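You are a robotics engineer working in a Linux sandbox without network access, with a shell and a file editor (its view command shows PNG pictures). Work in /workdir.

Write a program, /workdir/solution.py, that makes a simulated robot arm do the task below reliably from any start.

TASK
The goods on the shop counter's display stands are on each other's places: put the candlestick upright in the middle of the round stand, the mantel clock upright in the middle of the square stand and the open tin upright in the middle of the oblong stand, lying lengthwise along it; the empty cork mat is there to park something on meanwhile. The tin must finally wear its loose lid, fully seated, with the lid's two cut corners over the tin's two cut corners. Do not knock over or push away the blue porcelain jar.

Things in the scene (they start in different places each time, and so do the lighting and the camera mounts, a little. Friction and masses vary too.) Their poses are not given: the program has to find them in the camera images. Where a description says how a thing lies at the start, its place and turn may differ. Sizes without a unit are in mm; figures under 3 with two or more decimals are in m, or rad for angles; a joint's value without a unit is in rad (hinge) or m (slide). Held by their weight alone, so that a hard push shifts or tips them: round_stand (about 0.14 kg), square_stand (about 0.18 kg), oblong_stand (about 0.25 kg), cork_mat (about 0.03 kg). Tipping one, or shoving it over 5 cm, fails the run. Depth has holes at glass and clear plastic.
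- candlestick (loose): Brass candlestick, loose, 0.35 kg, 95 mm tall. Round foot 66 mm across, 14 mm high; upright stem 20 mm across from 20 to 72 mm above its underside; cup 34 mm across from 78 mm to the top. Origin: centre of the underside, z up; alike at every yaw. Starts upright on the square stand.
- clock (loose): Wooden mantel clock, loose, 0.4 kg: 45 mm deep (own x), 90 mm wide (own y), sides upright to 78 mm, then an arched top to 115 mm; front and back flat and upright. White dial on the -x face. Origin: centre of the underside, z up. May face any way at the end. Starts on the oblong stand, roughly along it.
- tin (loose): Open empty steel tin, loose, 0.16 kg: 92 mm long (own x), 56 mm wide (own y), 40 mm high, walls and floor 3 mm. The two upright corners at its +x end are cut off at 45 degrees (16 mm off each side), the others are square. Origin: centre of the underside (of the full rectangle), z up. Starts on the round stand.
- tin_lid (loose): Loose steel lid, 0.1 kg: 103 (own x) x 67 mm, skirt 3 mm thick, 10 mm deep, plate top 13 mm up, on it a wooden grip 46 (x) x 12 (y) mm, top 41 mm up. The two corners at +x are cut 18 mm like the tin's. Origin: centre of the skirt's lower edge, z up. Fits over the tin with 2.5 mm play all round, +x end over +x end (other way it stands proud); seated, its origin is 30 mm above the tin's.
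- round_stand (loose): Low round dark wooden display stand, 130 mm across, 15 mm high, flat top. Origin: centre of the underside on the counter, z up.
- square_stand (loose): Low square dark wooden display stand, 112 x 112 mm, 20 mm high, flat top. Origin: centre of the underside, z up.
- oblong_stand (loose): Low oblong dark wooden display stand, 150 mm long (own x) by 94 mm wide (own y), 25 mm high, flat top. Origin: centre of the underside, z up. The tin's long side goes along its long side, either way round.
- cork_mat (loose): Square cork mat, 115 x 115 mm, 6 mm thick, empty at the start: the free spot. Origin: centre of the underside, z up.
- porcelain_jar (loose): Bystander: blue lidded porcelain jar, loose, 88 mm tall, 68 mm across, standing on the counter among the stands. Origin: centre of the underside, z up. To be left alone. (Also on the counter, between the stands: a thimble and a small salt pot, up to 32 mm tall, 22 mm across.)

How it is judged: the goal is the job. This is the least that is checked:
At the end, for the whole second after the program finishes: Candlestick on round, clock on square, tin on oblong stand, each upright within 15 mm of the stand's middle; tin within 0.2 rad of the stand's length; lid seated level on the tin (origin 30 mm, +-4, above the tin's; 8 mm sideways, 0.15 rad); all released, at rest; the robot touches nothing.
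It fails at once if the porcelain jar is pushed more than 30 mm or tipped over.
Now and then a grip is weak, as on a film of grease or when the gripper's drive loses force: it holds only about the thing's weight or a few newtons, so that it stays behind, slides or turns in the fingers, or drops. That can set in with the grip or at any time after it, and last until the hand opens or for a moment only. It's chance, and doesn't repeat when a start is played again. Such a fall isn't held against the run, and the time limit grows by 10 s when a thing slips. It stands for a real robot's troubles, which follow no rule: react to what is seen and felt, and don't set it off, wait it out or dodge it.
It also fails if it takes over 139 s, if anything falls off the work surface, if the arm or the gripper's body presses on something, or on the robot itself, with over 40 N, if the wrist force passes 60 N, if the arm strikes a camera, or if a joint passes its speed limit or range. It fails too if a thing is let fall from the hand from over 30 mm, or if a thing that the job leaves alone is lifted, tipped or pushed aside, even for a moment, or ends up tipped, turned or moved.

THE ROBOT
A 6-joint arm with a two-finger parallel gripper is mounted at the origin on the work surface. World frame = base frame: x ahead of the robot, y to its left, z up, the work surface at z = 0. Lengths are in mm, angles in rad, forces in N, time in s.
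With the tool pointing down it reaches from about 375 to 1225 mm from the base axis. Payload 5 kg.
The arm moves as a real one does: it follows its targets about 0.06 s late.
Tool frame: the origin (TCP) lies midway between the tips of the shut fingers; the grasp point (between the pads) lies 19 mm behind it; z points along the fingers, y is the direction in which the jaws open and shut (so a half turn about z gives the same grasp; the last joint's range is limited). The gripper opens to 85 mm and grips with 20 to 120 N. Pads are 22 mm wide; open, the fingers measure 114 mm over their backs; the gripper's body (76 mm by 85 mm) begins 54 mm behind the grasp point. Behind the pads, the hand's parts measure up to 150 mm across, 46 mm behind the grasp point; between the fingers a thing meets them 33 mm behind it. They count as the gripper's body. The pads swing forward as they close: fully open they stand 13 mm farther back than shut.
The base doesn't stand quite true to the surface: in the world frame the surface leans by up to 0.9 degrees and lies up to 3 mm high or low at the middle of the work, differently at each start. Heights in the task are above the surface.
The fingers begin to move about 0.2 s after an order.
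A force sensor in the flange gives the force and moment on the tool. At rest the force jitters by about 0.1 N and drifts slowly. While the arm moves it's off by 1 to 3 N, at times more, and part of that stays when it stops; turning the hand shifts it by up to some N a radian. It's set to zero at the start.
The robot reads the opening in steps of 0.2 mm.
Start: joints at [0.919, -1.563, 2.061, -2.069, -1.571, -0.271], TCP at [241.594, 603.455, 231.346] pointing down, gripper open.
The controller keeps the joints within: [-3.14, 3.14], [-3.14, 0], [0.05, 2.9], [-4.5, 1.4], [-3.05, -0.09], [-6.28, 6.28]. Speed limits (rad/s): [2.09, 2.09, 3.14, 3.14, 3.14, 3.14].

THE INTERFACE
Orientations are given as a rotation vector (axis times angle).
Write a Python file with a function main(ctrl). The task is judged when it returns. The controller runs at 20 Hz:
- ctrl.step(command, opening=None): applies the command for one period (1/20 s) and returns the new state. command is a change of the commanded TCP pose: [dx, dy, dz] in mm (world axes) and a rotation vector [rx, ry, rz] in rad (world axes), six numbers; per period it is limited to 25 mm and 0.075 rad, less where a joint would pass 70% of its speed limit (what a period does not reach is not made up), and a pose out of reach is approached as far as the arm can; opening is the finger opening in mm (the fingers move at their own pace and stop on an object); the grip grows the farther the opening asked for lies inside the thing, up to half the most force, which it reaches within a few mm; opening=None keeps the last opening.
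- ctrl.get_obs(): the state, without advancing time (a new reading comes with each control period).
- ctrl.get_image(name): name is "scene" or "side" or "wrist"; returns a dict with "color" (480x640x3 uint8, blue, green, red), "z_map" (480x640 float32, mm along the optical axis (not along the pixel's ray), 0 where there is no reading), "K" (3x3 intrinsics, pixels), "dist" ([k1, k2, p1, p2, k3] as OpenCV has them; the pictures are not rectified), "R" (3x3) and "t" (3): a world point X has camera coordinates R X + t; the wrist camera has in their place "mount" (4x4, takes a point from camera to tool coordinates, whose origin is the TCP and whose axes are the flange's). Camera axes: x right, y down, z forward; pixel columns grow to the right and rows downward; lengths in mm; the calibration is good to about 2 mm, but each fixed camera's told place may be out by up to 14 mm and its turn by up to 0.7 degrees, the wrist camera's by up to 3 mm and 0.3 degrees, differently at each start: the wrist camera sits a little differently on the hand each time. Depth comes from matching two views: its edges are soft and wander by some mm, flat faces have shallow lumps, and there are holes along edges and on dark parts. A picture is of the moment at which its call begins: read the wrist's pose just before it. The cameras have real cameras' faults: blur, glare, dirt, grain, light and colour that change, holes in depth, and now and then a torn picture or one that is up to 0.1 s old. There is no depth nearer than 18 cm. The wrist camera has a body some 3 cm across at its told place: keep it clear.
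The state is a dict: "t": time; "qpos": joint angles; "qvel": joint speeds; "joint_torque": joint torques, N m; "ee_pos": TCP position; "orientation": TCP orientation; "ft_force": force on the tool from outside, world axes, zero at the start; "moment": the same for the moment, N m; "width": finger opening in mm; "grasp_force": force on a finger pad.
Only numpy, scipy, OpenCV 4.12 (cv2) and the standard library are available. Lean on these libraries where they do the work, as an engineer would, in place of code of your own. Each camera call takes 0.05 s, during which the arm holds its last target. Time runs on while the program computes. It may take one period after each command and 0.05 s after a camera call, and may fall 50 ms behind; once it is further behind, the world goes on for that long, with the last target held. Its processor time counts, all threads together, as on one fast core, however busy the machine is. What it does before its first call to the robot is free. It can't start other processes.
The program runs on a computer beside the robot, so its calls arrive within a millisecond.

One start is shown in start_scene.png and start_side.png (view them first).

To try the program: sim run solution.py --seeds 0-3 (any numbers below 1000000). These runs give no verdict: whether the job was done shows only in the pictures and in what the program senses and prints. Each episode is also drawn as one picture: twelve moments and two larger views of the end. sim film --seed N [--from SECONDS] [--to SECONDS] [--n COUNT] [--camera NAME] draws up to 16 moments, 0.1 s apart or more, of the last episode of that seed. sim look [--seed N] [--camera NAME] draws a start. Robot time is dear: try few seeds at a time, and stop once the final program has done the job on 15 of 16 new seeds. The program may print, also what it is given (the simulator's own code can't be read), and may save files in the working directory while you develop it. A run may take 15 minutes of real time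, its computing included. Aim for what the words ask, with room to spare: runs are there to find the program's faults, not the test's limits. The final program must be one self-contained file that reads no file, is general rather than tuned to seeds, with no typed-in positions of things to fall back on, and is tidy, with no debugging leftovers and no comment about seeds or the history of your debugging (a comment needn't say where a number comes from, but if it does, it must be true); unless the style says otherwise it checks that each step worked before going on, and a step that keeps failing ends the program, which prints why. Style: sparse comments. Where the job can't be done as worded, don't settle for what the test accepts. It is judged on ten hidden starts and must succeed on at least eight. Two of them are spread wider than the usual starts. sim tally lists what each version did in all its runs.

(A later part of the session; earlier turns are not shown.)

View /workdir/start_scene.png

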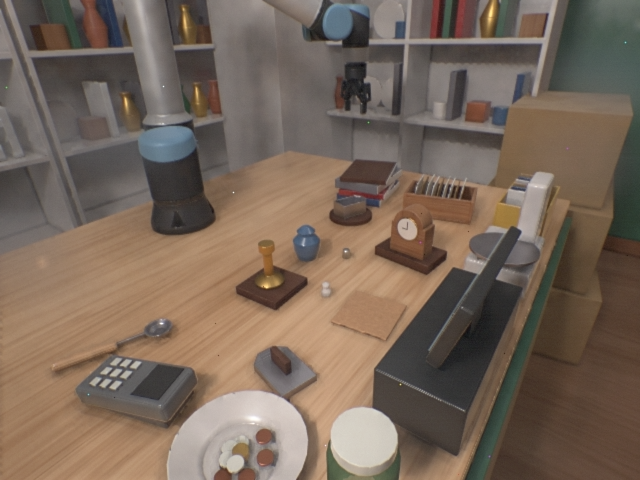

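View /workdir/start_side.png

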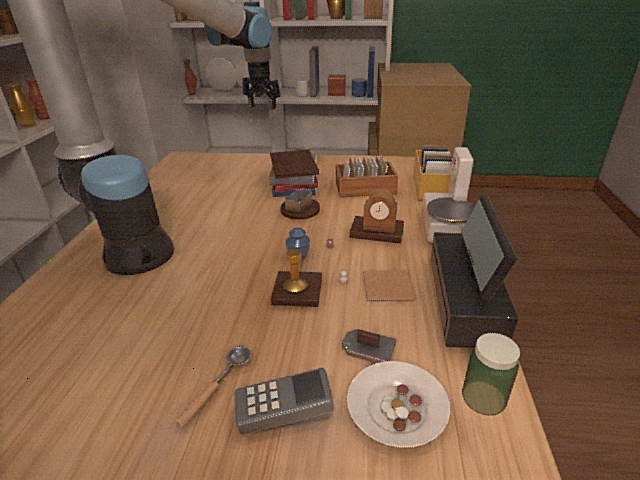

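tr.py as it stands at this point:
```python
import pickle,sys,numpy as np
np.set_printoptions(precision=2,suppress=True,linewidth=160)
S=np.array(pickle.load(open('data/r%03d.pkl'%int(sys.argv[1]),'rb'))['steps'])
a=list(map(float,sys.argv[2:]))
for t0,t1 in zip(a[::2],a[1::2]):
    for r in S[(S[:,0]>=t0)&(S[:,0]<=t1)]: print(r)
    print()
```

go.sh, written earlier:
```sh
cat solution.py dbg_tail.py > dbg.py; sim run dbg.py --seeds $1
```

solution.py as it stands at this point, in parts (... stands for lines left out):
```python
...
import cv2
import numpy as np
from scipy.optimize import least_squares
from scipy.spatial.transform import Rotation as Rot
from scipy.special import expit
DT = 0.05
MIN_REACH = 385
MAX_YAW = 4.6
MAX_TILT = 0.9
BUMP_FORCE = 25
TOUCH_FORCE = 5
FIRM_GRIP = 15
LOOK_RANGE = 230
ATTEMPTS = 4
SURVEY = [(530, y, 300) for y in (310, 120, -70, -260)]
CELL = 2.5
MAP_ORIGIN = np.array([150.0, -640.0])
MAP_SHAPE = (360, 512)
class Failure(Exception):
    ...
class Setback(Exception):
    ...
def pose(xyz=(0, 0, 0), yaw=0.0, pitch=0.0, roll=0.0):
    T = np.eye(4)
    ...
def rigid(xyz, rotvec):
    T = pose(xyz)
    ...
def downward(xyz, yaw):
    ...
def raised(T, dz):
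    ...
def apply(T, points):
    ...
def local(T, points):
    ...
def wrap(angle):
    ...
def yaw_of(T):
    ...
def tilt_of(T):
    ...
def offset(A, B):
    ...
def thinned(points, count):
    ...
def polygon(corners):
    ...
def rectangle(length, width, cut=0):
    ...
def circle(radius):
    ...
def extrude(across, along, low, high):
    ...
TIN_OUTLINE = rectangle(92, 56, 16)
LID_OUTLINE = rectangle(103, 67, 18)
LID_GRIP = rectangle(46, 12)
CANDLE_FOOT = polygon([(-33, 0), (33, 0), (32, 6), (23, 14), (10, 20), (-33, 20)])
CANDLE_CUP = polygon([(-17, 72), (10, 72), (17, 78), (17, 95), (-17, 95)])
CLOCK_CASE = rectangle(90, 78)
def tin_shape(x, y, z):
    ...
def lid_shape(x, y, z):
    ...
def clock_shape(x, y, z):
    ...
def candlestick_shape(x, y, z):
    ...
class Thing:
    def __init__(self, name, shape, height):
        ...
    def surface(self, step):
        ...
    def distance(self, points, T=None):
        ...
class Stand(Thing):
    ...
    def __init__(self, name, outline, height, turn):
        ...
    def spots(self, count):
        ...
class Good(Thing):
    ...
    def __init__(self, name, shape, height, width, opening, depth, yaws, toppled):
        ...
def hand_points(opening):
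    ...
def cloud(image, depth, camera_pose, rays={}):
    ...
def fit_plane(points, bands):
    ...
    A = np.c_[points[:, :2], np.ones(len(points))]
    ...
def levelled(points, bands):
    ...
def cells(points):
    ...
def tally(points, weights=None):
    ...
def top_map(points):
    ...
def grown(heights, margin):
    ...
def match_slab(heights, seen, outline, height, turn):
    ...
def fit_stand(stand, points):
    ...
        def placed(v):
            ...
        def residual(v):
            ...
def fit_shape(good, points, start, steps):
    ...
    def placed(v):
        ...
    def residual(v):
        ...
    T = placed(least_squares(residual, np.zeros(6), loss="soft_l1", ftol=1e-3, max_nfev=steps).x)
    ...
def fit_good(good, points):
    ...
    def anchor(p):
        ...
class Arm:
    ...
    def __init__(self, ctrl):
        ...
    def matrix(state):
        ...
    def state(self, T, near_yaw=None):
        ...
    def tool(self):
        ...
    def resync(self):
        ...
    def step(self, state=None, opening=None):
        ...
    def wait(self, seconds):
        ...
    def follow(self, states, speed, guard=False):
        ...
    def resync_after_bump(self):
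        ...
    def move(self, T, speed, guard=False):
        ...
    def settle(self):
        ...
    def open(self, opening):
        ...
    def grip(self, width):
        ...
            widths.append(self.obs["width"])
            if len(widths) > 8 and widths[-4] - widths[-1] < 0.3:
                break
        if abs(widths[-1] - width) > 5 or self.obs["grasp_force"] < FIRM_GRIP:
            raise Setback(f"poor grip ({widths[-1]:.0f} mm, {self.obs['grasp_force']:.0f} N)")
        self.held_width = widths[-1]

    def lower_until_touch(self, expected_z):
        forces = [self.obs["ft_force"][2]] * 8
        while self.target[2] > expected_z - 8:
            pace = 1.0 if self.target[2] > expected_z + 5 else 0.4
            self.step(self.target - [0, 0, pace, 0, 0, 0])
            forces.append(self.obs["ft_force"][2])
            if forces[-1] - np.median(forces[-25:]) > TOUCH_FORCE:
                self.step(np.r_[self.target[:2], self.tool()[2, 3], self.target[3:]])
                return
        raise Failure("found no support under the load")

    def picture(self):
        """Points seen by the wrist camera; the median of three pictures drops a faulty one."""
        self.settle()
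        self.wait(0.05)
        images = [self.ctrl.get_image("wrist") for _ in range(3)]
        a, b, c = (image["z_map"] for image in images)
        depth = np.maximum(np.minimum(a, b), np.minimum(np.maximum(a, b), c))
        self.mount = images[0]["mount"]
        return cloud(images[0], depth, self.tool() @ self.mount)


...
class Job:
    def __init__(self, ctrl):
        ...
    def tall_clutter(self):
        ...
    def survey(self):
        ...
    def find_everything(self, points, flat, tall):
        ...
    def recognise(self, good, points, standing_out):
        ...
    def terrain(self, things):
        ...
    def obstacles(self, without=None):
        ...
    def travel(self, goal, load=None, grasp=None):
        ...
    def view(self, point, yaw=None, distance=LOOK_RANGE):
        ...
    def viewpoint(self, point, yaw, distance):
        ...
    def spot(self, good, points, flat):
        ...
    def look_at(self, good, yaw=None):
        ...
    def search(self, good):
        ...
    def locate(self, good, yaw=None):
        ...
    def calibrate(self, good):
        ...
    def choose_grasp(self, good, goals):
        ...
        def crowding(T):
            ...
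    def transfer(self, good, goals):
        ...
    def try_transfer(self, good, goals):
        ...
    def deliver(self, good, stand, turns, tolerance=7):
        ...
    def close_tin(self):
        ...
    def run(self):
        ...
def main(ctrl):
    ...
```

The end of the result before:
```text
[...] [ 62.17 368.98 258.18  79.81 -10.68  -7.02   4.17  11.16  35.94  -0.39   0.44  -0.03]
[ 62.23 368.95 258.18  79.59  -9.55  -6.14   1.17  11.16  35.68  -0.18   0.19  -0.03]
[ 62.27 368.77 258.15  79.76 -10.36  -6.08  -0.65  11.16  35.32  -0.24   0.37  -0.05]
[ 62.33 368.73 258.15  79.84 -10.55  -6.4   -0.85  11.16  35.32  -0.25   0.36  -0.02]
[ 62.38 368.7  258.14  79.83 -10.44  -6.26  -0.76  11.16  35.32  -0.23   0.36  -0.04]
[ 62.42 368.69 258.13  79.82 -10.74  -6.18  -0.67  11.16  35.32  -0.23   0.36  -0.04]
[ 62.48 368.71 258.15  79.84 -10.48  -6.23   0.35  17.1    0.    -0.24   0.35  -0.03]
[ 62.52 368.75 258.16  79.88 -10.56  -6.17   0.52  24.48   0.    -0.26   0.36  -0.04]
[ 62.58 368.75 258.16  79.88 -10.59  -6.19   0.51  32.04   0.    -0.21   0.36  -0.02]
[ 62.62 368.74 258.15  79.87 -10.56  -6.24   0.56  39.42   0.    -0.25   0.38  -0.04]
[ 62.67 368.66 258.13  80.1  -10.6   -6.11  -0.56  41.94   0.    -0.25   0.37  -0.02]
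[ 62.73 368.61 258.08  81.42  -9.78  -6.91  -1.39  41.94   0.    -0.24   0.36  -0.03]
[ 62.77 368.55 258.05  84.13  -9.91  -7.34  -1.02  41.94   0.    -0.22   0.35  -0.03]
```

```bash
cd /workdir; python3 tr.py 0 55.5 61.5 | awk 'NR%3==0' | head -50; python3 - <<'E'
s=open('solution.py').read()
old=s[s.index("    def lower_until_touch"):s.index("    def picture")]
new='''    def lower_until_touch(self, expected_z):
        """A load in a weak grip gives way without much force, so the depth is limited too."""
        forces = [self.obs["ft_force"][2]] * 8
        while self.target[2] > expected_z - 4:
            self.step(self.target - [0, 0, 0.5, 0, 0, 0])
            forces.append(self.obs["ft_force"][2])
            if forces[-1] - np.median(forces[-25:]) > TOUCH_FORCE:
                self.step(np.r_[self.target[:2], self.tool()[2, 3], self.target[3:]])
                return

'''
open('solution.py','w').write(s.replace(old,new))
E
sh go.sh 1-4
```

```text
[  55.62  570.03 -309.21   21.79   -3.06  -17.12    0.09   21.24    0.     -0.6     0.11   -0.16]
[  55.77  570.18 -309.37   21.96   -3.28  -17.23    1.98   10.62   59.86   -0.67    0.02   -0.14]
[  55.92  570.1  -309.27   22.06   -3.41  -17.37   -1.6    10.62   59.39   -0.61    0.1    -0.13]
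[  56.08  569.84 -309.08   27.32   -2.85  -17.25   -1.19   11.16   36.24   -0.6     0.13   -0.15]
[  56.23  569.91 -309.21   41.32   -3.75  -17.81   -2.01   11.16   35.94   -0.58    0.11   -0.16]
[  56.38  570.1  -309.42   58.59   -2.23  -17.91   -0.55   11.16   35.94   -0.58    0.09   -0.14]
[  56.52  570.17 -309.53   75.68   -2.81  -17.7    -1.     11.16   35.94   -0.6     0.09   -0.16]
[  56.67  570.23 -309.66   92.76   -2.74  -16.59   -2.06   11.16   35.94   -0.59    0.11   -0.15]
[  56.83  570.31 -309.8   109.86   -3.3   -18.35   -1.05   11.16   35.94   -0.61    0.13   -0.16]
[  56.98  570.47 -309.97  124.11   -3.81  -17.08   -0.45   11.16   35.95   -0.61    0.1    -0.16]
[  57.12  570.22 -309.82  129.96   -2.86  -17.55   -0.72   11.16   35.95   -0.71   -0.02   -0.15]
[  57.27  560.34 -302.49  130.03   -1.5   -19.56   -1.01   11.16   35.95   -0.73   -0.04   -0.15]
[  57.42  535.92 -284.17  130.24   -2.66  -17.34   -1.16   11.16   35.98   -0.64    0.1    -0.14]
[  57.58  505.98 -261.63  130.46   -4.28  -16.7     0.39   11.16   35.95   -0.59    0.18   -0.14]
[  57.73  476.87 -238.8   130.73   -7.25  -17.25   -1.92   11.16   35.94   -0.64    0.3    -0.13]
[  57.88  456.11 -210.86  130.98   -6.83  -17.81   -2.54   11.16   35.94   -0.64    0.33   -0.13]
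[  58.02  446.3  -176.27  131.27   -6.24  -14.79   -0.21   11.16   35.94   -0.55    0.26   -0.11]
[  58.17  439.82 -139.59  131.56   -8.89  -15.89    0.41   11.16   35.94   -0.55    0.26   -0.12]
[  58.33  433.3  -102.91  131.84   -8.11  -13.48    0.15   11.16   35.94   -0.51    0.28   -0.1 ]
[ 58.48 426.76 -66.24 132.1   -8.83 -14.14  -0.37  11.16  35.94  -0.48   0.3   -0.1 ]
[ 58.62 420.22 -29.59 132.39 -11.02 -12.16  -0.28  11.16  35.94  -0.46   0.3   -0.09]
[ 58.77 413.68   7.07 132.66 -10.27 -13.33  -0.06  11.16  35.94  -0.45   0.31  -0.08]
[ 58.92 407.13  43.74 132.93  -8.95 -10.37  -0.74  11.16  35.94  -0.41   0.33  -0.07]
[ 59.08 400.6   80.38 133.22 -10.28 -10.33  -0.84  11.16  35.94  -0.39   0.33  -0.07]
[ 59.23 394.05 117.04 133.48 -10.57  -9.57  -0.42  11.16  35.94  -0.35   0.32  -0.04]
[ 59.38 387.52 153.69 133.78 -10.15  -8.91   0.22  11.16  35.94  -0.32   0.34  -0.05]
[ 59.52 380.97 190.33 134.06 -11.05 -10.04  -1.02  11.16  35.94  -0.3    0.36  -0.04]
[ 59.67 374.5  226.58 134.34  -8.56  -4.61  -0.36  11.16  35.94  -0.13   0.35  -0.03]
[ 59.83 370.   251.24 134.49 -11.23  -5.35  -0.75  11.16  35.94  -0.07   0.34  -0.01]
[ 59.98 368.92 257.94 133.52  -9.67  -6.28  -0.25  11.16  35.94  -0.2    0.32  -0.03]
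[ 60.12 369.01 257.92 125.38 -10.16  -6.7   -0.51  11.16  35.94  -0.22   0.33  -0.04]
[ 60.27 368.75 257.93 110.84 -10.14  -5.35  -1.24  11.16  35.94  -0.24   0.36  -0.02]
[ 60.42 368.56 257.93 102.29 -10.55  -6.33  -1.21  11.16  35.94  -0.23   0.36  -0.01]
[ 60.58 368.72 257.99 101.07 -10.14  -6.53  -0.67  11.16  35.94  -0.24   0.33  -0.02]
[ 60.73 368.76 258.01  98.37  -9.9   -6.47  -0.94  11.16  35.94  -0.25   0.33  -0.02]
[ 60.88 368.72 258.02  95.36  -9.68  -6.2   -1.06  11.16  35.94  -0.24   0.33  -0.04]
[ 61.02 368.72 258.05  92.36  -9.78  -6.63  -0.5   11.16  35.94  -0.23   0.33  -0.03]
[ 61.17 368.71 258.07  89.36 -10.6   -6.27  -1.    11.16  35.94  -0.24   0.36  -0.03]
[ 61.33 368.68 258.09  86.49 -10.11  -5.84  -1.12  11.16  35.94  -0.23   0.34  -0.04]
[ 61.48 368.68 258.1   85.14 -10.65  -6.12  -0.33  11.16  35.94  -0.24   0.34  -0.05]
seed 1: ran (70.2 s, 1.2 s of it while the program computed)
  peaks (forces smoothed over 0.04 s; joint_speed as a share of its limit): {'wrist_N': 20.92, 'joint_speed': 0.47}
  printed:
        4.5 fit candlestick 2966 0.91 [ 568.  -232.3   20.4] -0.619 0.01
        4.5 fit clock 3000 0.76 [661.4 183.2  25.5] -1.559 0.005
        4.5 fit tin 3000 1.19 [476.6 -72.8  15.2] 0.212 0.02
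        4.5 fit lid 3000 0.8 [701.4 -85.6   0. ] 1.233 0.005
        6.7 fit tin 3000 0.67 [476.1 -71.   15.2] 0.215 0.002
        9.5 fit tin 3000 0.66 [482.  -68.4  15.2] 0.221 0.004
       12.6 grip [479.1 -69.6  23.2] 55.1 mm 65 N
       17.8 touch at [483.8 131.2  14.8] yaw -2.989 dz 0.8
       19.6 fit tin 3000 0.65 [484.2 131.9   6.1] 0.144 0.002
    the tin is on the cork mat
       21.1 fit candlestick 3000 0.95 [ 570.4 -230.2   20.4] -0.923 0.011
       23.4 grip [ 570.7 -229.5   84.4] 32.0 mm 59 N
       28.4 touch at [481.7 -63.6  79.7] yaw -3.141 dz 0.7
       29.9 fit candlestick 3000 0.94 [481.9 -62.9  15.3] -1.823 0.01
    the candlestick is on the round stand
       31.1 fit clock 3000 0.83 [664.  185.5  25.6] 1.574 0.006
       33.5 grip [663.5 185.5 100.6] 44.5 mm 62 N
       40.5 touch at [ 562.1 -227.8   95. ] yaw 3.067 dz 0.0
       42.5 fit clock 3000 0.76 [ 562.  -226.    20.5] -1.639 0.013
    the clock is on the square stand
       44.2 fit tin 3000 0.66 [484.2 131.6   6.1] 0.15 0.0
       46.6 grip [484.2 131.6  14.1] 55.1 mm 64 N
    tin: it slipped out of the fingers
       49.0 fit tin 3000 0.65 [484.  132.3   6.1] 0.151 0.002
       51.4 grip [484.  132.3  14.1] 55.1 mm 64 N
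       56.3 touch at [670.6 178.1  33.8] yaw -3.107 dz 0.8
       58.2 fit tin 3000 0.63 [670.4 178.6  25.2] 0.033 0.002
    the tin is on the oblong stand
       59.4 fit lid 3000 0.49 [704.  -83.3   0.1] 1.231 0.001
       62.4 grip [704.  -83.3  19.1] 10.8 mm 60 N
       67.2 touch at [670.4 178.6  74.6] yaw -3.109 dz 0.6
       68.8 fit lid 3000 0.77 [671.  178.9  55.2] 0.03 0.001
    the lid is seated
    done
    data/r003.pkl t 68.75
seed 2: ran (70.7 s, 1.3 s of it while the program computed)
  peaks (forces smoothed over 0.04 s; joint_speed as a share of its limit): {'wrist_N': 12.15, 'joint_speed': 0.54}
  printed:
        4.5 fit candlestick 3000 0.86 [441.1  98.8  20.5] -0.189 0.003
        4.5 fit clock 3000 0.67 [ 581.  -279.7   25.7] -1.678 0.002
        4.5 fit tin 3000 0.88 [469.4 271.9  15.4] -0.88 0.006
        4.5 fit lid 3000 0.67 [631.4 321.8   0.1] -0.022 0.0
        7.7 fit tin 3000 0.64 [469.4 272.1  15.2] -0.889 0.001
       10.6 fit tin 3000 0.68 [468.7 276.9  15.1] -0.875 0.004
       13.2 grip [469.  274.5  23.1] 55.3 mm 65 N
       19.9 touch at [ 353.7 -233.7   18.1] yaw -1.047 dz 4.1
       22.4 fit tin 3000 0.67 [ 354.3 -234.4    6.1] -1.047 0.003
    the tin is on the cork mat
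       23.8 fit candlestick 3000 0.82 [440.5 101.7  20.5] 1.539 0.014
       26.1 grip [441.2 102.2  84.5] 32.0 mm 59 N
       30.9 touch at [467.1 280.9  80. ] yaw -2.095 dz 1.0
       32.5 fit candlestick 3000 0.81 [467.4 280.7  15.5] 1.97 0.01
    the candlestick is on the round stand
       34.4 fit clock 3000 0.79 [ 580.1 -277.6   25.6] 1.466 0.009
       37.4 grip [ 580.5 -277.1  100.6] 44.5 mm 63 N
       44.1 touch at [454.2 103.6  96.5] yaw 2.740 dz 1.5
       46.1 fit clock 3000 0.8 [455.5 103.7  20.7] 1.177 0.013
    the clock is on the square stand
       47.5 fit tin 3000 0.7 [ 354.1 -234.3    6.2] -1.051 0.002
       50.2 grip [ 354.1 -234.4   14.2] 55.3 mm 63 N
       55.4 touch at [ 578.3 -276.5   32.7] yaw 2.820 dz -0.3
       57.1 fit tin 3000 0.65 [ 578.2 -276.1   25.2] -0.323 0.002
    the tin is on the oblong stand
       59.1 fit lid 3000 0.47 [629.7 324.9   0.1] -0.003 0.001
       61.4 grip [629.7 324.8  19.1] 10.8 mm 59 N
       67.6 touch at [ 578.2 -276.1   78.1] yaw 2.818 dz 4.1
       69.2 fit lid 3000 0.76 [ 578.8 -276.2   55.3] -0.331 0.0
    the lid is seated
    done
    data/r002.pkl t 69.2
seed 3: ran (67.15 s, 1.35 s of it while the program computed)
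  peaks (forces smoothed over 0.04 s; joint_speed as a share of its limit): {'wrist_N': 12.24, 'joint_speed': 0.54}
  printed:
        4.5 fit candlestick 3000 0.87 [630.2   5.8  20.3] -2.432 0.011
        4.5 fit clock 3000 0.77 [418.6 205.6  25.4] -1.737 0.01
        4.5 fit tin 3000 1.04 [ 483.3 -269.4   15.6] -0.95 0.029
        4.5 fit lid 3000 0.73 [459.9 -74.2   0.2] -2.67 0.002
        6.7 fit tin 3000 0.66 [ 482.9 -268.1   15.1] -0.948 0.002
        9.6 fit tin 3000 0.65 [ 484.5 -268.3   15.1] -0.947 0.003
       12.2 grip [ 483.7 -268.2   23.1] 55.1 mm 65 N
       17.1 touch at [ 626.2 -181.2   15. ] yaw -0.971 dz 1.0
       18.9 fit tin 3000 0.64 [ 626.1 -181.3    6.1] -0.979 0.003
    the tin is on the cork mat
       20.3 fit candlestick 3000 0.99 [631.6   6.3  20.3] -1.733 0.01
       22.6 grip [631.    6.5  84.3] 32.0 mm 59 N
       28.3 touch at [ 491.6 -271.7   79. ] yaw -1.047 dz -0.0
       29.9 fit candlestick 3000 1.05 [ 491.3 -272.2   15.3] 0.118 0.009
    the candlestick is on the round stand
       31.6 fit clock 3000 0.73 [419.5 204.8  25.4] -1.72 0.002
       34.5 grip [419.4 204.8 100.4] 44.3 mm 63 N
       40.5 touch at [627.1   0.3  97.8] yaw -0.310 dz 2.8
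       42.4 fit clock 3000 0.81 [626.4   1.1  20.4] 1.265 0.01
    the clock is on the square stand
       43.8 fit tin 3000 0.63 [ 626.  -181.4    6.1] -0.975 0.004
       46.4 grip [ 626.1 -181.4   14.1] 55.1 mm 65 N
       52.9 touch at [416.  209.3  33.6] yaw 0.016 dz 0.6
       54.8 fit tin 3000 0.66 [416.2 209.3  25.1] 0.017 0.005
    the tin is on the oblong stand
       56.0 fit lid 3000 0.49 [460.8 -73.3   0.1] -2.659 0.001
       58.4 grip [460.8 -73.3  19.1] 10.6 mm 59 N
       64.0 touch at [416.2 209.3  74.6] yaw -3.125 dz 0.6
       65.7 fit lid 3000 0.78 [416.9 209.7  55.1] 0.023 0.003
    the lid is seated
    done
    data/r001.pkl t 65.65
seed 4: ran (75.45 s, 1.25 s of it while the program computed)
  peaks (forces smoothed over 0.04 s; joint_speed as a share of its limit): {'wrist_N': 26.96, 'joint_speed': 0.47}
  printed:
        4.5 fit candlestick 3000 0.93 [444.1  51.7  19.7] 0.483 0.01
        4.5 fit clock 3000 0.73 [372.7 257.2  24.4] -1.748 0.011
        4.5 fit tin 3000 1.27 [601.4 117.5  15.2] 0.17 0.015
        4.5 fit lid 3000 0.75 [ 604.1 -227.     0. ] -0.762 0.001
        7.0 fit tin 3000 0.62 [601.2 117.7  15. ] 0.174 0.002
        9.9 fit tin 3000 0.64 [602.7 117.2  15. ] 0.175 0.004
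       13.0 grip [602.  117.4  23. ] 55.1 mm 66 N
       18.8 touch at [ 431.2 -136.2   13.7] yaw -2.989 dz -0.3
       20.7 fit tin 3000 0.65 [ 431.3 -136.5    6.1] 0.152 0.002
    the tin is on the cork mat
       22.1 fit candlestick 3000 1.09 [443.6  50.9  19.6] -0.897 0.006
       24.4 grip [443.9  51.1  83.6] 32.0 mm 60 N
       29.3 touch at [605.  121.   79.3] yaw 3.141 dz 0.3
       30.9 fit candlestick 3000 1.03 [604.8 121.3  14.7] 0.725 0.001
    the candlestick is on the round stand
       32.0 fit clock 3000 0.8 [372.8 258.1  24.3] 1.38 0.006
       34.5 grip [372.7 257.6  99.3] 44.5 mm 63 N
       40.6 touch at [436.9  51.7  94.4] yaw 2.855 dz -0.6
       42.5 fit clock 3000 0.76 [436.7  52.3  19.4] -1.858 0.007
    the clock is on the square stand
       43.9 fit tin 3000 0.65 [ 430.9 -136.6    6.1] 0.155 0.001
       46.3 grip [ 430.9 -136.6   14.1] 55.1 mm 64 N
    tin: it slipped out of the fingers
       48.6 fit tin 3000 0.64 [ 431.3 -136.5    6.1] 0.157 0.002
       51.0 grip [ 431.3 -136.5   14.1] 55.1 mm 63 N
       59.0 touch at [372.9 259.2  34. ] yaw 3.123 dz 1.0
       60.9 fit tin 3000 0.65 [373.  259.4  25. ] -0.026 0.002
    the tin is on the oblong stand
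       62.9 fit lid 3000 0.47 [ 605.1 -226.8    0. ] -0.75 0.002
       65.5 grip [ 605.  -226.9   19. ] 10.8 mm 59 N
       72.4 touch at [373.  259.4  74.6] yaw 3.116 dz 0.6
       74.0 fit lid 3000 0.77 [373.3 259.5  54.6] -0.032 0.0
    the lid is seated
    done
    data/r004.pkl t 74.0
seed 1 drawn, picture: /workdir/pics/film_12_1.png
seed 2 drawn, picture: /workdir/pics/film_12_2.png
seed 3 drawn, picture: /workdir/pics/film_12_3.png
seed 4 drawn, picture: /workdir/pics/film_12_4.png
4 run
```

```bash
cd /workdir; python3 tr.py 2 19.4 20.3 67.1 68; python3 tr.py 1 40.1 40.8; cat > pk.py <<'E'
import pickle,sys,numpy as np
np.set_printoptions(precision=1,suppress=True,linewidth=160)
for n in sys.argv[1:]:
    S=np.array(pickle.load(open('data/r%03d.pkl'%int(n),'rb'))['steps'])
    d=np.r_[[0,0],np.linalg.norm(S[2:,4:7]-S[:-2,4:7],axis=1)]
    print(n,[(round(float(S[i,0]),1),int(d[i])) for i in range(1,len(d)-1) if d[i]>9 and d[i]>=d[max(0,i-8):i+8].max()])
    g=S[:,8]; on=g>0; e=np.flatnonzero(np.diff(on.astype(int)))
    print('   grips',[(round(float(S[a,0]),1),round(float(S[b,0]),1),int(np.median(g[a+1:b+1])),int(g[min(a+3,b):max(b-2,a+4)].min())) for a,b in zip(e[::2],e[1::2])])
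E
python3 pk.py 0 1 2 3 4; python3 tr.py 4 46.1 47.3
```

```text
[  19.4   353.58 -233.54   17.93   -3.72   -0.09   -1.68   54.9    71.56   -0.04   -0.01   -0.03]
[  19.45  353.59 -233.55   17.44   -3.59    0.14   -1.81   54.9    71.56   -0.02    0.01   -0.03]
[  19.5   353.6  -233.54   16.94   -3.42   -0.06   -1.94   54.9    71.56   -0.03   -0.04   -0.01]
[  19.55  353.6  -233.54   16.44   -3.83    0.01   -1.8    54.9    71.56   -0.04   -0.01   -0.02]
[  19.6   353.61 -233.52   15.93   -4.1    -0.18   -1.57   54.9    71.56   -0.04   -0.03   -0.01]
[  19.65  353.61 -233.51   15.43   -3.78   -0.1    -1.72   54.9    71.56   -0.04   -0.     -0.03]
[  19.7   353.61 -233.51   14.94   -4.04   -0.23   -1.68   54.9    71.56   -0.04    0.     -0.05]
[  19.75  353.61 -233.51   14.43   -3.97   -0.12   -1.53   54.9    71.56   -0.04   -0.     -0.03]
[  19.8   353.62 -233.51   13.94   -3.8    -0.11   -1.39   54.9    71.56   -0.03   -0.02   -0.03]
[  19.85  353.61 -233.5    13.43   -4.09   -0.43   -1.14   54.9    71.57   -0.02    0.01   -0.03]
[  19.9   353.7  -233.63   13.03   -5.09    1.41    7.44   54.9    72.74    0.65    0.55   -0.03]
[  19.95  353.76 -233.75   12.86   -5.47    3.2    12.03   54.9    73.42    1.43    1.03   -0.03]
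[  20.    353.72 -233.67   13.06   -5.19    1.77    6.19   54.9    72.93    0.82    0.68   -0.03]
[  20.05  353.71 -233.68   13.16   -4.69    1.      4.35   54.9    72.68    0.52    0.49   -0.02]
[  20.1   353.7  -233.66   13.17   -4.6     0.98    3.76   54.9    72.64    0.47    0.45   -0.04]
[  20.15  353.71 -233.66   13.17   -4.54    0.94    3.73   54.9    72.64    0.45    0.44   -0.02]
[  20.2   353.69 -233.62   13.13   -3.84    0.08   -0.15   60.84    0.     -0.03   -0.01   -0.02]
[  20.25  353.7  -233.61   13.13   -3.74    0.05   -0.08   67.86    0.     -0.04    0.     -0.03]
[  20.3   353.7  -233.61   13.12   -3.97   -0.04   -0.19   74.7     0.     -0.01   -0.02   -0.02]

[  67.1   577.72 -276.44   78.35   -0.85    3.26   -1.28   10.62   63.76   -0.05    0.02    0.03]
[  67.15  577.72 -276.45   77.85   -1.24    3.02   -1.02   10.62   63.76   -0.05    0.02    0.04]
[  67.2   577.73 -276.45   77.37   -1.27    2.83   -1.02   10.62   63.76   -0.06    0.01    0.03]
[  67.25  577.74 -276.43   76.85   -0.69    3.04   -1.16   10.62   63.76   -0.05    0.      0.03]
[  67.3   577.74 -276.44   76.36   -0.5     2.45   -0.96   10.62   63.76   -0.05    0.02    0.01]
[  67.35  577.74 -276.43   75.86   -0.63    2.86   -1.2    10.62   63.77   -0.04    0.02    0.03]
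[  67.4   577.73 -276.42   75.34   -0.63    2.86   -1.13   10.62   63.77   -0.07    0.01    0.02]
[  67.45  577.75 -276.43   74.85   -1.13    2.87   -1.58   10.62   63.77   -0.07    0.01    0.03]
[  67.5   577.74 -276.42   74.36   -1.5     3.38    0.37   10.62   64.24   -0.04    0.02    0.03]
[  67.55  577.85 -276.5    74.     -1.97    3.68    5.92   10.62   65.      0.25    0.52    0.01]
[  67.6   577.97 -276.62   73.91   -2.15    3.47    7.52   10.62   65.31    0.31    0.74    0.02]
[  67.65  577.95 -276.64   74.18   -1.71    2.6     3.12   10.62   64.72    0.03    0.4     0.02]
[  67.7   577.93 -276.63   74.26   -1.11    2.35    2.14   10.62   64.57   -0.12    0.19    0.06]
[  67.75  577.91 -276.61   74.25   -0.96    2.26    1.95   10.62   64.57   -0.14    0.16    0.04]
[  67.8   577.92 -276.6    74.25   -1.18    2.35    2.03   10.62   64.57   -0.14    0.16    0.06]
[  67.85  577.87 -276.54   74.16   -1.02    2.84    0.13   16.56    0.     -0.05    0.01    0.03]
[  67.9   577.84 -276.49   74.12   -1.04    2.81    0.12   23.94    0.     -0.04    0.01    0.02]
[  67.95  577.8  -276.47   74.09   -1.08    2.58    0.04   31.32    0.     -0.05   -0.01    0.04]
[  68.    577.84 -276.48   74.11   -1.24    2.65    0.08   38.88    0.     -0.05    0.03    0.04]

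[ 40.1  625.4    0.42 101.64   0.13  -2.82  -4.79  44.28  61.68  -0.04   0.01  -0.04]
[ 40.15 625.4    0.43 101.13  -0.03  -2.83  -4.57  44.28  61.68  -0.03   0.    -0.01]
[ 40.2  625.41   0.42 100.64  -0.1   -2.77  -4.35  44.28  61.68  -0.06   0.02  -0.02]
[ 40.25 625.4    0.44 100.13  -0.05  -2.35  -4.47  44.28  61.68  -0.04   0.01  -0.01]
[ 40.3  625.42   0.42  99.64   0.14  -2.18  -4.71  44.28  61.68  -0.05   0.02  -0.04]
[ 40.35 625.43   0.42  99.14  -0.03  -2.69  -4.83  44.28  61.68  -0.04   0.04  -0.01]
[ 40.4  625.44   0.43  98.65   0.11  -2.6   -4.6   44.28  61.68  -0.06   0.02  -0.02]
[ 40.45 625.51   0.42  98.22  -2.44  -2.12   5.67  44.28  62.88   0.12   0.63  -0.01]
[ 40.5  625.85   0.33  98.26  -1.52  -2.35   3.92  44.28  62.79   0.12   0.42  -0.  ]
[ 40.55 625.82   0.32  98.3    0.6   -3.08  -1.69  44.28  62.12  -0.1   -0.27  -0.02]
[ 40.6  625.78   0.35  98.29   0.8   -2.86  -1.58  44.28  62.12  -0.07  -0.29  -0.03]
[ 40.65 625.78   0.34  98.3    0.73  -2.82  -1.28  44.28  62.12  -0.06  -0.28  -0.02]
[ 40.7  625.79   0.36  98.3    0.72  -2.87  -1.23  44.28  62.11  -0.04  -0.25  -0.03]
[ 40.75 625.72   0.35  98.26   0.02  -2.85   0.03  50.22   0.    -0.06   0.04  -0.01]
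[ 40.8  625.77   0.33  98.32   0.1   -2.73   0.05  57.42   0.    -0.05   0.04  -0.01]

0 [(16.6, 14), (31.9, 43), (38.4, 10), (48.2, 15)]
   grips [(12.5, 16.9, 65, 65), (22.2, 26.6, 59, 59), (31.8, 38.6, 61, 61), (44.1, 48.4, 64, 64), (55.7, 62.4, 35, 35)]
1 [(17.0, 14), (28.2, 13), (34.3, 47), (40.5, 10), (52.8, 15), (64.0, 14)]
   grips [(12.0, 17.3, 64, 64), (22.4, 28.5, 59, 59), (34.2, 40.7, 61, 61), (46.1, 53.0, 64, 64), (58.1, 64.2, 58, 58)]
2 [(19.9, 13), (37.2, 29), (44.1, 17), (50.0, 12)]
   grips [(12.9, 20.1, 71, 14), (25.9, 31.1, 59, 59), (37.2, 44.4, 61, 61), (50.0, 55.5, 45, 43), (61.2, 67.8, 58, 11)]
3 [(17.7, 23), (28.3, 14), (33.4, 25), (40.5, 11), (56.2, 12)]
   grips [(12.4, 17.9, 63, 63), (23.2, 28.6, 59, 59), (33.4, 40.8, 61, 61), (46.4, 47.0, 6, 3), (51.2, 56.5, 63, 63), (62.1, 67.4, 59, 59)]
4 [(18.8, 31), (34.4, 36), (40.5, 11), (46.1, 10), (50.8, 10), (72.3, 14)]
   grips [(12.8, 19.0, 65, 65), (24.2, 29.5, 59, 59), (34.3, 40.8, 62, 62), (46.1, 46.7, 6, 2), (50.8, 59.2, 63, 63), (65.3, 72.6, 58, 58)]
[  46.1   431.01 -136.21   19.61    7.4     0.56    0.07   58.14    0.      0.01   -0.23   -0.06]
[  46.15  431.36 -136.45   19.91    5.44    3.45   10.86   55.08   63.4     1.1     0.41   -0.06]
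[  46.2   431.35 -136.44   19.9     6.79    1.67    7.62   55.08   62.86    0.43   -0.05   -0.05]
[  46.25  431.35 -136.45   19.91    7.03    1.46    7.85   55.08   62.85    0.46   -0.04   -0.04]
[  46.3   431.34 -136.45   19.89    7.6     1.37    5.17   55.08   63.76    0.17   -0.25   -0.11]
[  46.35  431.22 -136.37   19.99    7.13    0.61   -1.82   55.26   49.4     0.02   -0.21   -0.05]
[  46.4   430.95 -136.14   20.71    7.33    0.74   -1.84   55.8     8.52    0.03   -0.23   -0.05]
[  46.45  430.91 -136.1    22.54    7.75    1.     -1.99   55.98    4.03   -0.07   -0.26   -0.06]
[  46.5   430.91 -136.06   25.37    7.76    1.78   -0.96   55.98    3.4    -0.01   -0.26   -0.05]
[  46.55  430.95 -136.05   29.22    7.5     1.51   -0.64   55.98    2.99    0.02   -0.26   -0.07]
[  46.6   430.98 -136.01   34.02    7.31    1.63   -0.93   55.98    2.5     0.03   -0.24   -0.05]
[  46.65  431.06 -136.02   39.63    7.76    2.02   -1.19   55.98    1.89    0.14   -0.25   -0.06]
[  46.7   431.16 -136.02   45.47    6.82    2.25   -0.84   55.8     2.13    0.14   -0.24   -0.06]
[  46.75  431.28 -136.06   51.37    7.78    2.13   -0.46   49.68    0.      0.03   -0.24   -0.04]
[  46.8   431.56 -136.21   56.24    8.68    1.2     2.09   41.94    0.      0.01   -0.26   -0.06]
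[  46.85  431.74 -136.31   57.69    8.27    0.72    0.63   34.2     0.      0.01   -0.26   -0.07]
[  46.9   431.6  -136.23   57.73    7.6     0.98   -0.2    26.28    0.      0.02   -0.24   -0.06]
[  46.95  431.48 -136.15   57.58    7.56    0.72   -0.51   18.18    0.      0.03   -0.24   -0.06]
[  47.    431.4  -136.09   57.45    7.8     0.49    0.04   24.12    0.      0.01   -0.26   -0.06]
[  47.05  431.37 -136.07   57.39    7.77    0.44   -0.3    31.5     0.      0.03   -0.26   -0.06]
[  47.1   431.36 -136.06   57.38    7.61    0.5     0.06   38.88    0.      0.04   -0.23   -0.05]
[  47.15  431.36 -136.06   57.37    7.69    0.41   -0.12   46.44    0.      0.01   -0.25   -0.04]
[  47.2   431.36 -136.06   57.36    7.76    0.36   -0.11   53.82    0.      0.02   -0.26   -0.07]
[  47.25  431.36 -136.06   57.36    7.71    0.38   -0.42   61.2     0.      0.02   -0.24   -0.06]
[  47.3   431.36 -136.05   57.35    7.78    0.32   -0.16   68.4     0.      0.02   -0.25   -0.06]
```

```bash
cd /workdir; python3 tr.py 1 33.9 34.8 22.2 22.8; python3 tr.py 0 31.6 32.2;python3 tr.py 4 34.1 34.7 18.6 19
```

```text
[ 33.9  417.9  204.82  99.51   0.06  -2.02  -0.62  72.     0.    -0.04   0.02  -0.03]
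[ 33.95 417.91 204.83  98.7    0.45  -2.45  -1.    72.     0.    -0.05   0.04  -0.02]
[ 34.   417.94 204.83  98.54   0.44  -2.32  -0.07  72.     0.    -0.03   0.03  -0.02]
[ 34.05 417.99 204.84  98.57   0.37  -2.15  -0.07  72.     0.    -0.03   0.02  -0.02]
[ 34.1  418.02 204.84  98.6    0.39  -2.17  -0.16  72.     0.    -0.05   0.01  -0.02]
[ 34.15 418.05 204.84  98.65   0.38  -2.27  -0.31  66.24   0.    -0.04   0.04  -0.  ]
[ 34.2  418.06 204.85  98.67   0.47  -2.21  -0.15  59.04   0.    -0.02   0.03  -0.02]
[ 34.25 418.06 204.85  98.68   0.43  -2.2   -0.24  51.66   0.    -0.04   0.02  -0.02]
[ 34.3  418.05 204.85  98.66 -13.19  -2.41  45.1   44.46  54.98   0.2    3.45  -0.14]
[ 34.35 418.25 204.88  98.84   1.91  -2.48   3.48  44.28  62.93   0.01  -0.33  -0.02]
[ 34.4  418.3  204.87  98.87   0.9   -2.28   1.97  44.28  62.97   0.04  -0.12  -0.02]
[ 34.45 418.29 204.87  98.86   1.12  -2.21   2.24  44.28  62.97   0.03  -0.1   -0.03]
[ 34.5  418.14 204.86  98.93   0.68  -2.    -4.26  44.28  62.26   0.01  -0.06  -0.01]
[ 34.55 417.73 204.82  99.48   0.72  -2.48  -5.59  44.28  61.61  -0.05   0.06  -0.01]
[ 34.6  417.55 204.79 101.08   0.45  -1.96  -5.74  44.28  61.59  -0.04   0.04  -0.02]
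[ 34.65 417.47 204.77 103.7    0.47  -1.84  -5.98  44.28  61.58  -0.03   0.02  -0.02]
[ 34.7  417.42 204.76 107.25   0.63  -2.35  -5.56  44.28  61.58  -0.04   0.03  -0.  ]
[ 34.75 417.36 204.75 111.7    0.05  -2.25  -5.74  44.28  61.58  -0.05   0.02  -0.01]
[ 34.8  417.35 204.75 116.91  -0.08  -1.93  -5.43  44.28  61.56  -0.03   0.04  -0.01]

[ 22.2  629.76   6.55  84.75  -1.41  -3.04  -0.35  61.92   0.    -0.05   0.07  -0.  ]
[ 22.25 629.8    6.54  84.82  -1.35  -2.99  -0.34  61.92   0.    -0.04   0.06  -0.02]
[ 22.3  629.81   6.55  84.84  -1.34  -3.19  -0.39  56.16   0.    -0.04   0.06  -0.01]
[ 22.35 629.84   6.53  84.87  -1.34  -3.08  -0.15  48.78   0.    -0.04   0.07  -0.01]
[ 22.4  629.81   6.56  84.84  -1.4   -3.14  -0.34  41.4    0.    -0.05   0.05  -0.01]
[ 22.45 629.82   6.55  84.87  -2.44  -3.11   1.37  33.84   1.05  -0.13   0.43  -0.02]
[ 22.5  630.07   6.45  85.14  -0.97  -3.48   1.62  32.04  59.23  -0.11   0.12  -0.01]
[ 22.55 630.08   6.47  85.12  -0.74  -3.57   3.05  32.04  59.39  -0.11   0.06  -0.01]
[ 22.6  630.09   6.46  85.13  -1.    -3.45   3.24  32.04  59.4   -0.11   0.08  -0.02]
[ 22.65 630.08   6.46  85.13  -0.94  -3.62   3.39  32.04  59.4   -0.1    0.07  -0.04]
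[ 22.7  629.99   6.49  85.23  -0.56  -3.42  -2.21  32.04  59.51  -0.11  -0.13  -0.03]
[ 22.75 629.58   6.57  85.77  -0.66  -2.86  -5.24  32.04  59.71  -0.02   0.13  -0.02]
[ 22.8  629.32   6.63  87.34  -1.43  -3.48  -5.6   32.04  59.72  -0.03   0.08  -0.01]

[ 31.62 370.1  256.43 107.21 -10.87  -8.44   0.43  72.     0.    -0.3    0.37  -0.05]
[ 31.68 370.14 256.45 107.25 -10.72  -8.49   0.32  72.     0.    -0.28   0.36  -0.06]
[ 31.73 370.15 256.43 107.27 -10.66  -8.56   0.07  66.24   0.    -0.28   0.37  -0.07]
[ 31.77 370.16 256.44 107.29 -10.64  -8.61   0.43  59.04   0.    -0.28   0.38  -0.06]
[ 31.82 370.16 256.44 107.29 -10.44  -8.35   0.23  51.66   0.    -0.29   0.39  -0.05]
[ 31.88 370.19 256.44 107.31 -22.19 -12.77  42.24  44.46  55.19  -0.76   3.11   0.07]
[ 31.93 370.42 256.5  107.52 -10.16  -8.99   3.62  44.28  62.48  -0.26   0.17  -0.07]
[ 31.98 370.43 256.5  107.52 -10.17  -8.99   3.08  44.28  62.53  -0.25   0.24  -0.07]
[ 32.02 370.42 256.49 107.52 -10.14  -8.88   2.99  44.28  62.54  -0.22   0.25  -0.07]
[ 32.08 370.3  256.47 107.63  -9.96  -8.37  -4.18  44.28  61.67  -0.26   0.27  -0.06]
[ 32.12 369.88 256.37 108.24 -10.85  -8.38  -5.    44.28  61.66  -0.29   0.41  -0.05]
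[ 32.17 369.72 256.31 109.99 -10.95  -8.45  -4.37  44.28  61.66  -0.28   0.38  -0.05]

[ 34.1  373.58 258.29 103.68   7.05  -0.36  -0.09  72.     0.    -0.    -0.24  -0.04]
[ 34.15 373.62 258.31 103.74   7.    -0.36   0.02  72.     0.    -0.03  -0.22  -0.03]
[ 34.2  373.64 258.32 103.77   7.01  -0.33   0.16  66.24   0.    -0.02  -0.24  -0.03]
[ 34.25 373.62 258.31 103.77   6.8   -0.3    0.25  59.04   0.    -0.01  -0.25  -0.05]
[ 34.3  373.62 258.31 103.77   6.82  -0.53   0.23  51.66   0.    -0.03  -0.23  -0.04]
[ 34.35 373.69 258.26 103.82  -0.77   5.    35.25  44.46  56.33   1.24   1.88  -0.07]
[ 34.4  373.88 258.36 103.99   8.14  -0.18   3.95  44.46  62.71  -0.01  -0.5   -0.03]
[ 34.45 373.89 258.36 103.99   7.7   -0.24   2.15  44.46  62.78  -0.02  -0.33  -0.04]
[ 34.5  373.87 258.35 103.97   7.8   -0.04   2.55  44.46  62.78  -0.01  -0.35  -0.04]
[ 34.55 373.75 258.33 104.07   7.19  -0.44  -4.79  44.46  62.23  -0.01  -0.31  -0.02]
[ 34.6  373.33 258.25 104.62   7.12  -0.4   -5.34  44.46  62.2   -0.04  -0.18  -0.05]
[ 34.65 373.16 258.21 106.26   6.83  -0.29  -5.51  44.46  62.2   -0.05  -0.21  -0.04]
[ 34.7  373.16 258.21 108.95   6.69  -0.74  -5.16  44.46  62.2   -0.03  -0.22  -0.02]

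[  18.64  431.34 -135.84   20.42    7.68    0.64   -1.35   55.08   65.28    0.03   -0.25   -0.06]
[  18.69  431.3  -135.82   19.91    7.13    0.79   -1.03   55.08   65.28    0.02   -0.25   -0.06]
[  18.74  431.32 -135.83   19.42    7.66    0.91   -0.94   55.08   65.27    0.05   -0.26   -0.07]
[  18.79  431.47 -135.93   19.08   -0.16    6.67   29.26   55.08   68.81    2.17    2.25   -0.07]
[  18.84  431.79 -136.18   19.15    2.46    5.91   21.72   55.08   68.17    1.91    1.64   -0.06]
[  18.89  431.68 -136.11   19.32    8.17    0.1     2.82   55.08   65.54   -0.06   -0.33   -0.04]
[  18.94  431.62 -136.08   19.36    8.35    0.16    2.01   55.08   65.42   -0.06   -0.35   -0.06]
[  18.99  431.58 -136.04   19.33    8.64    0.21    2.55   55.08   65.43   -0.05   -0.39   -0.04]
```

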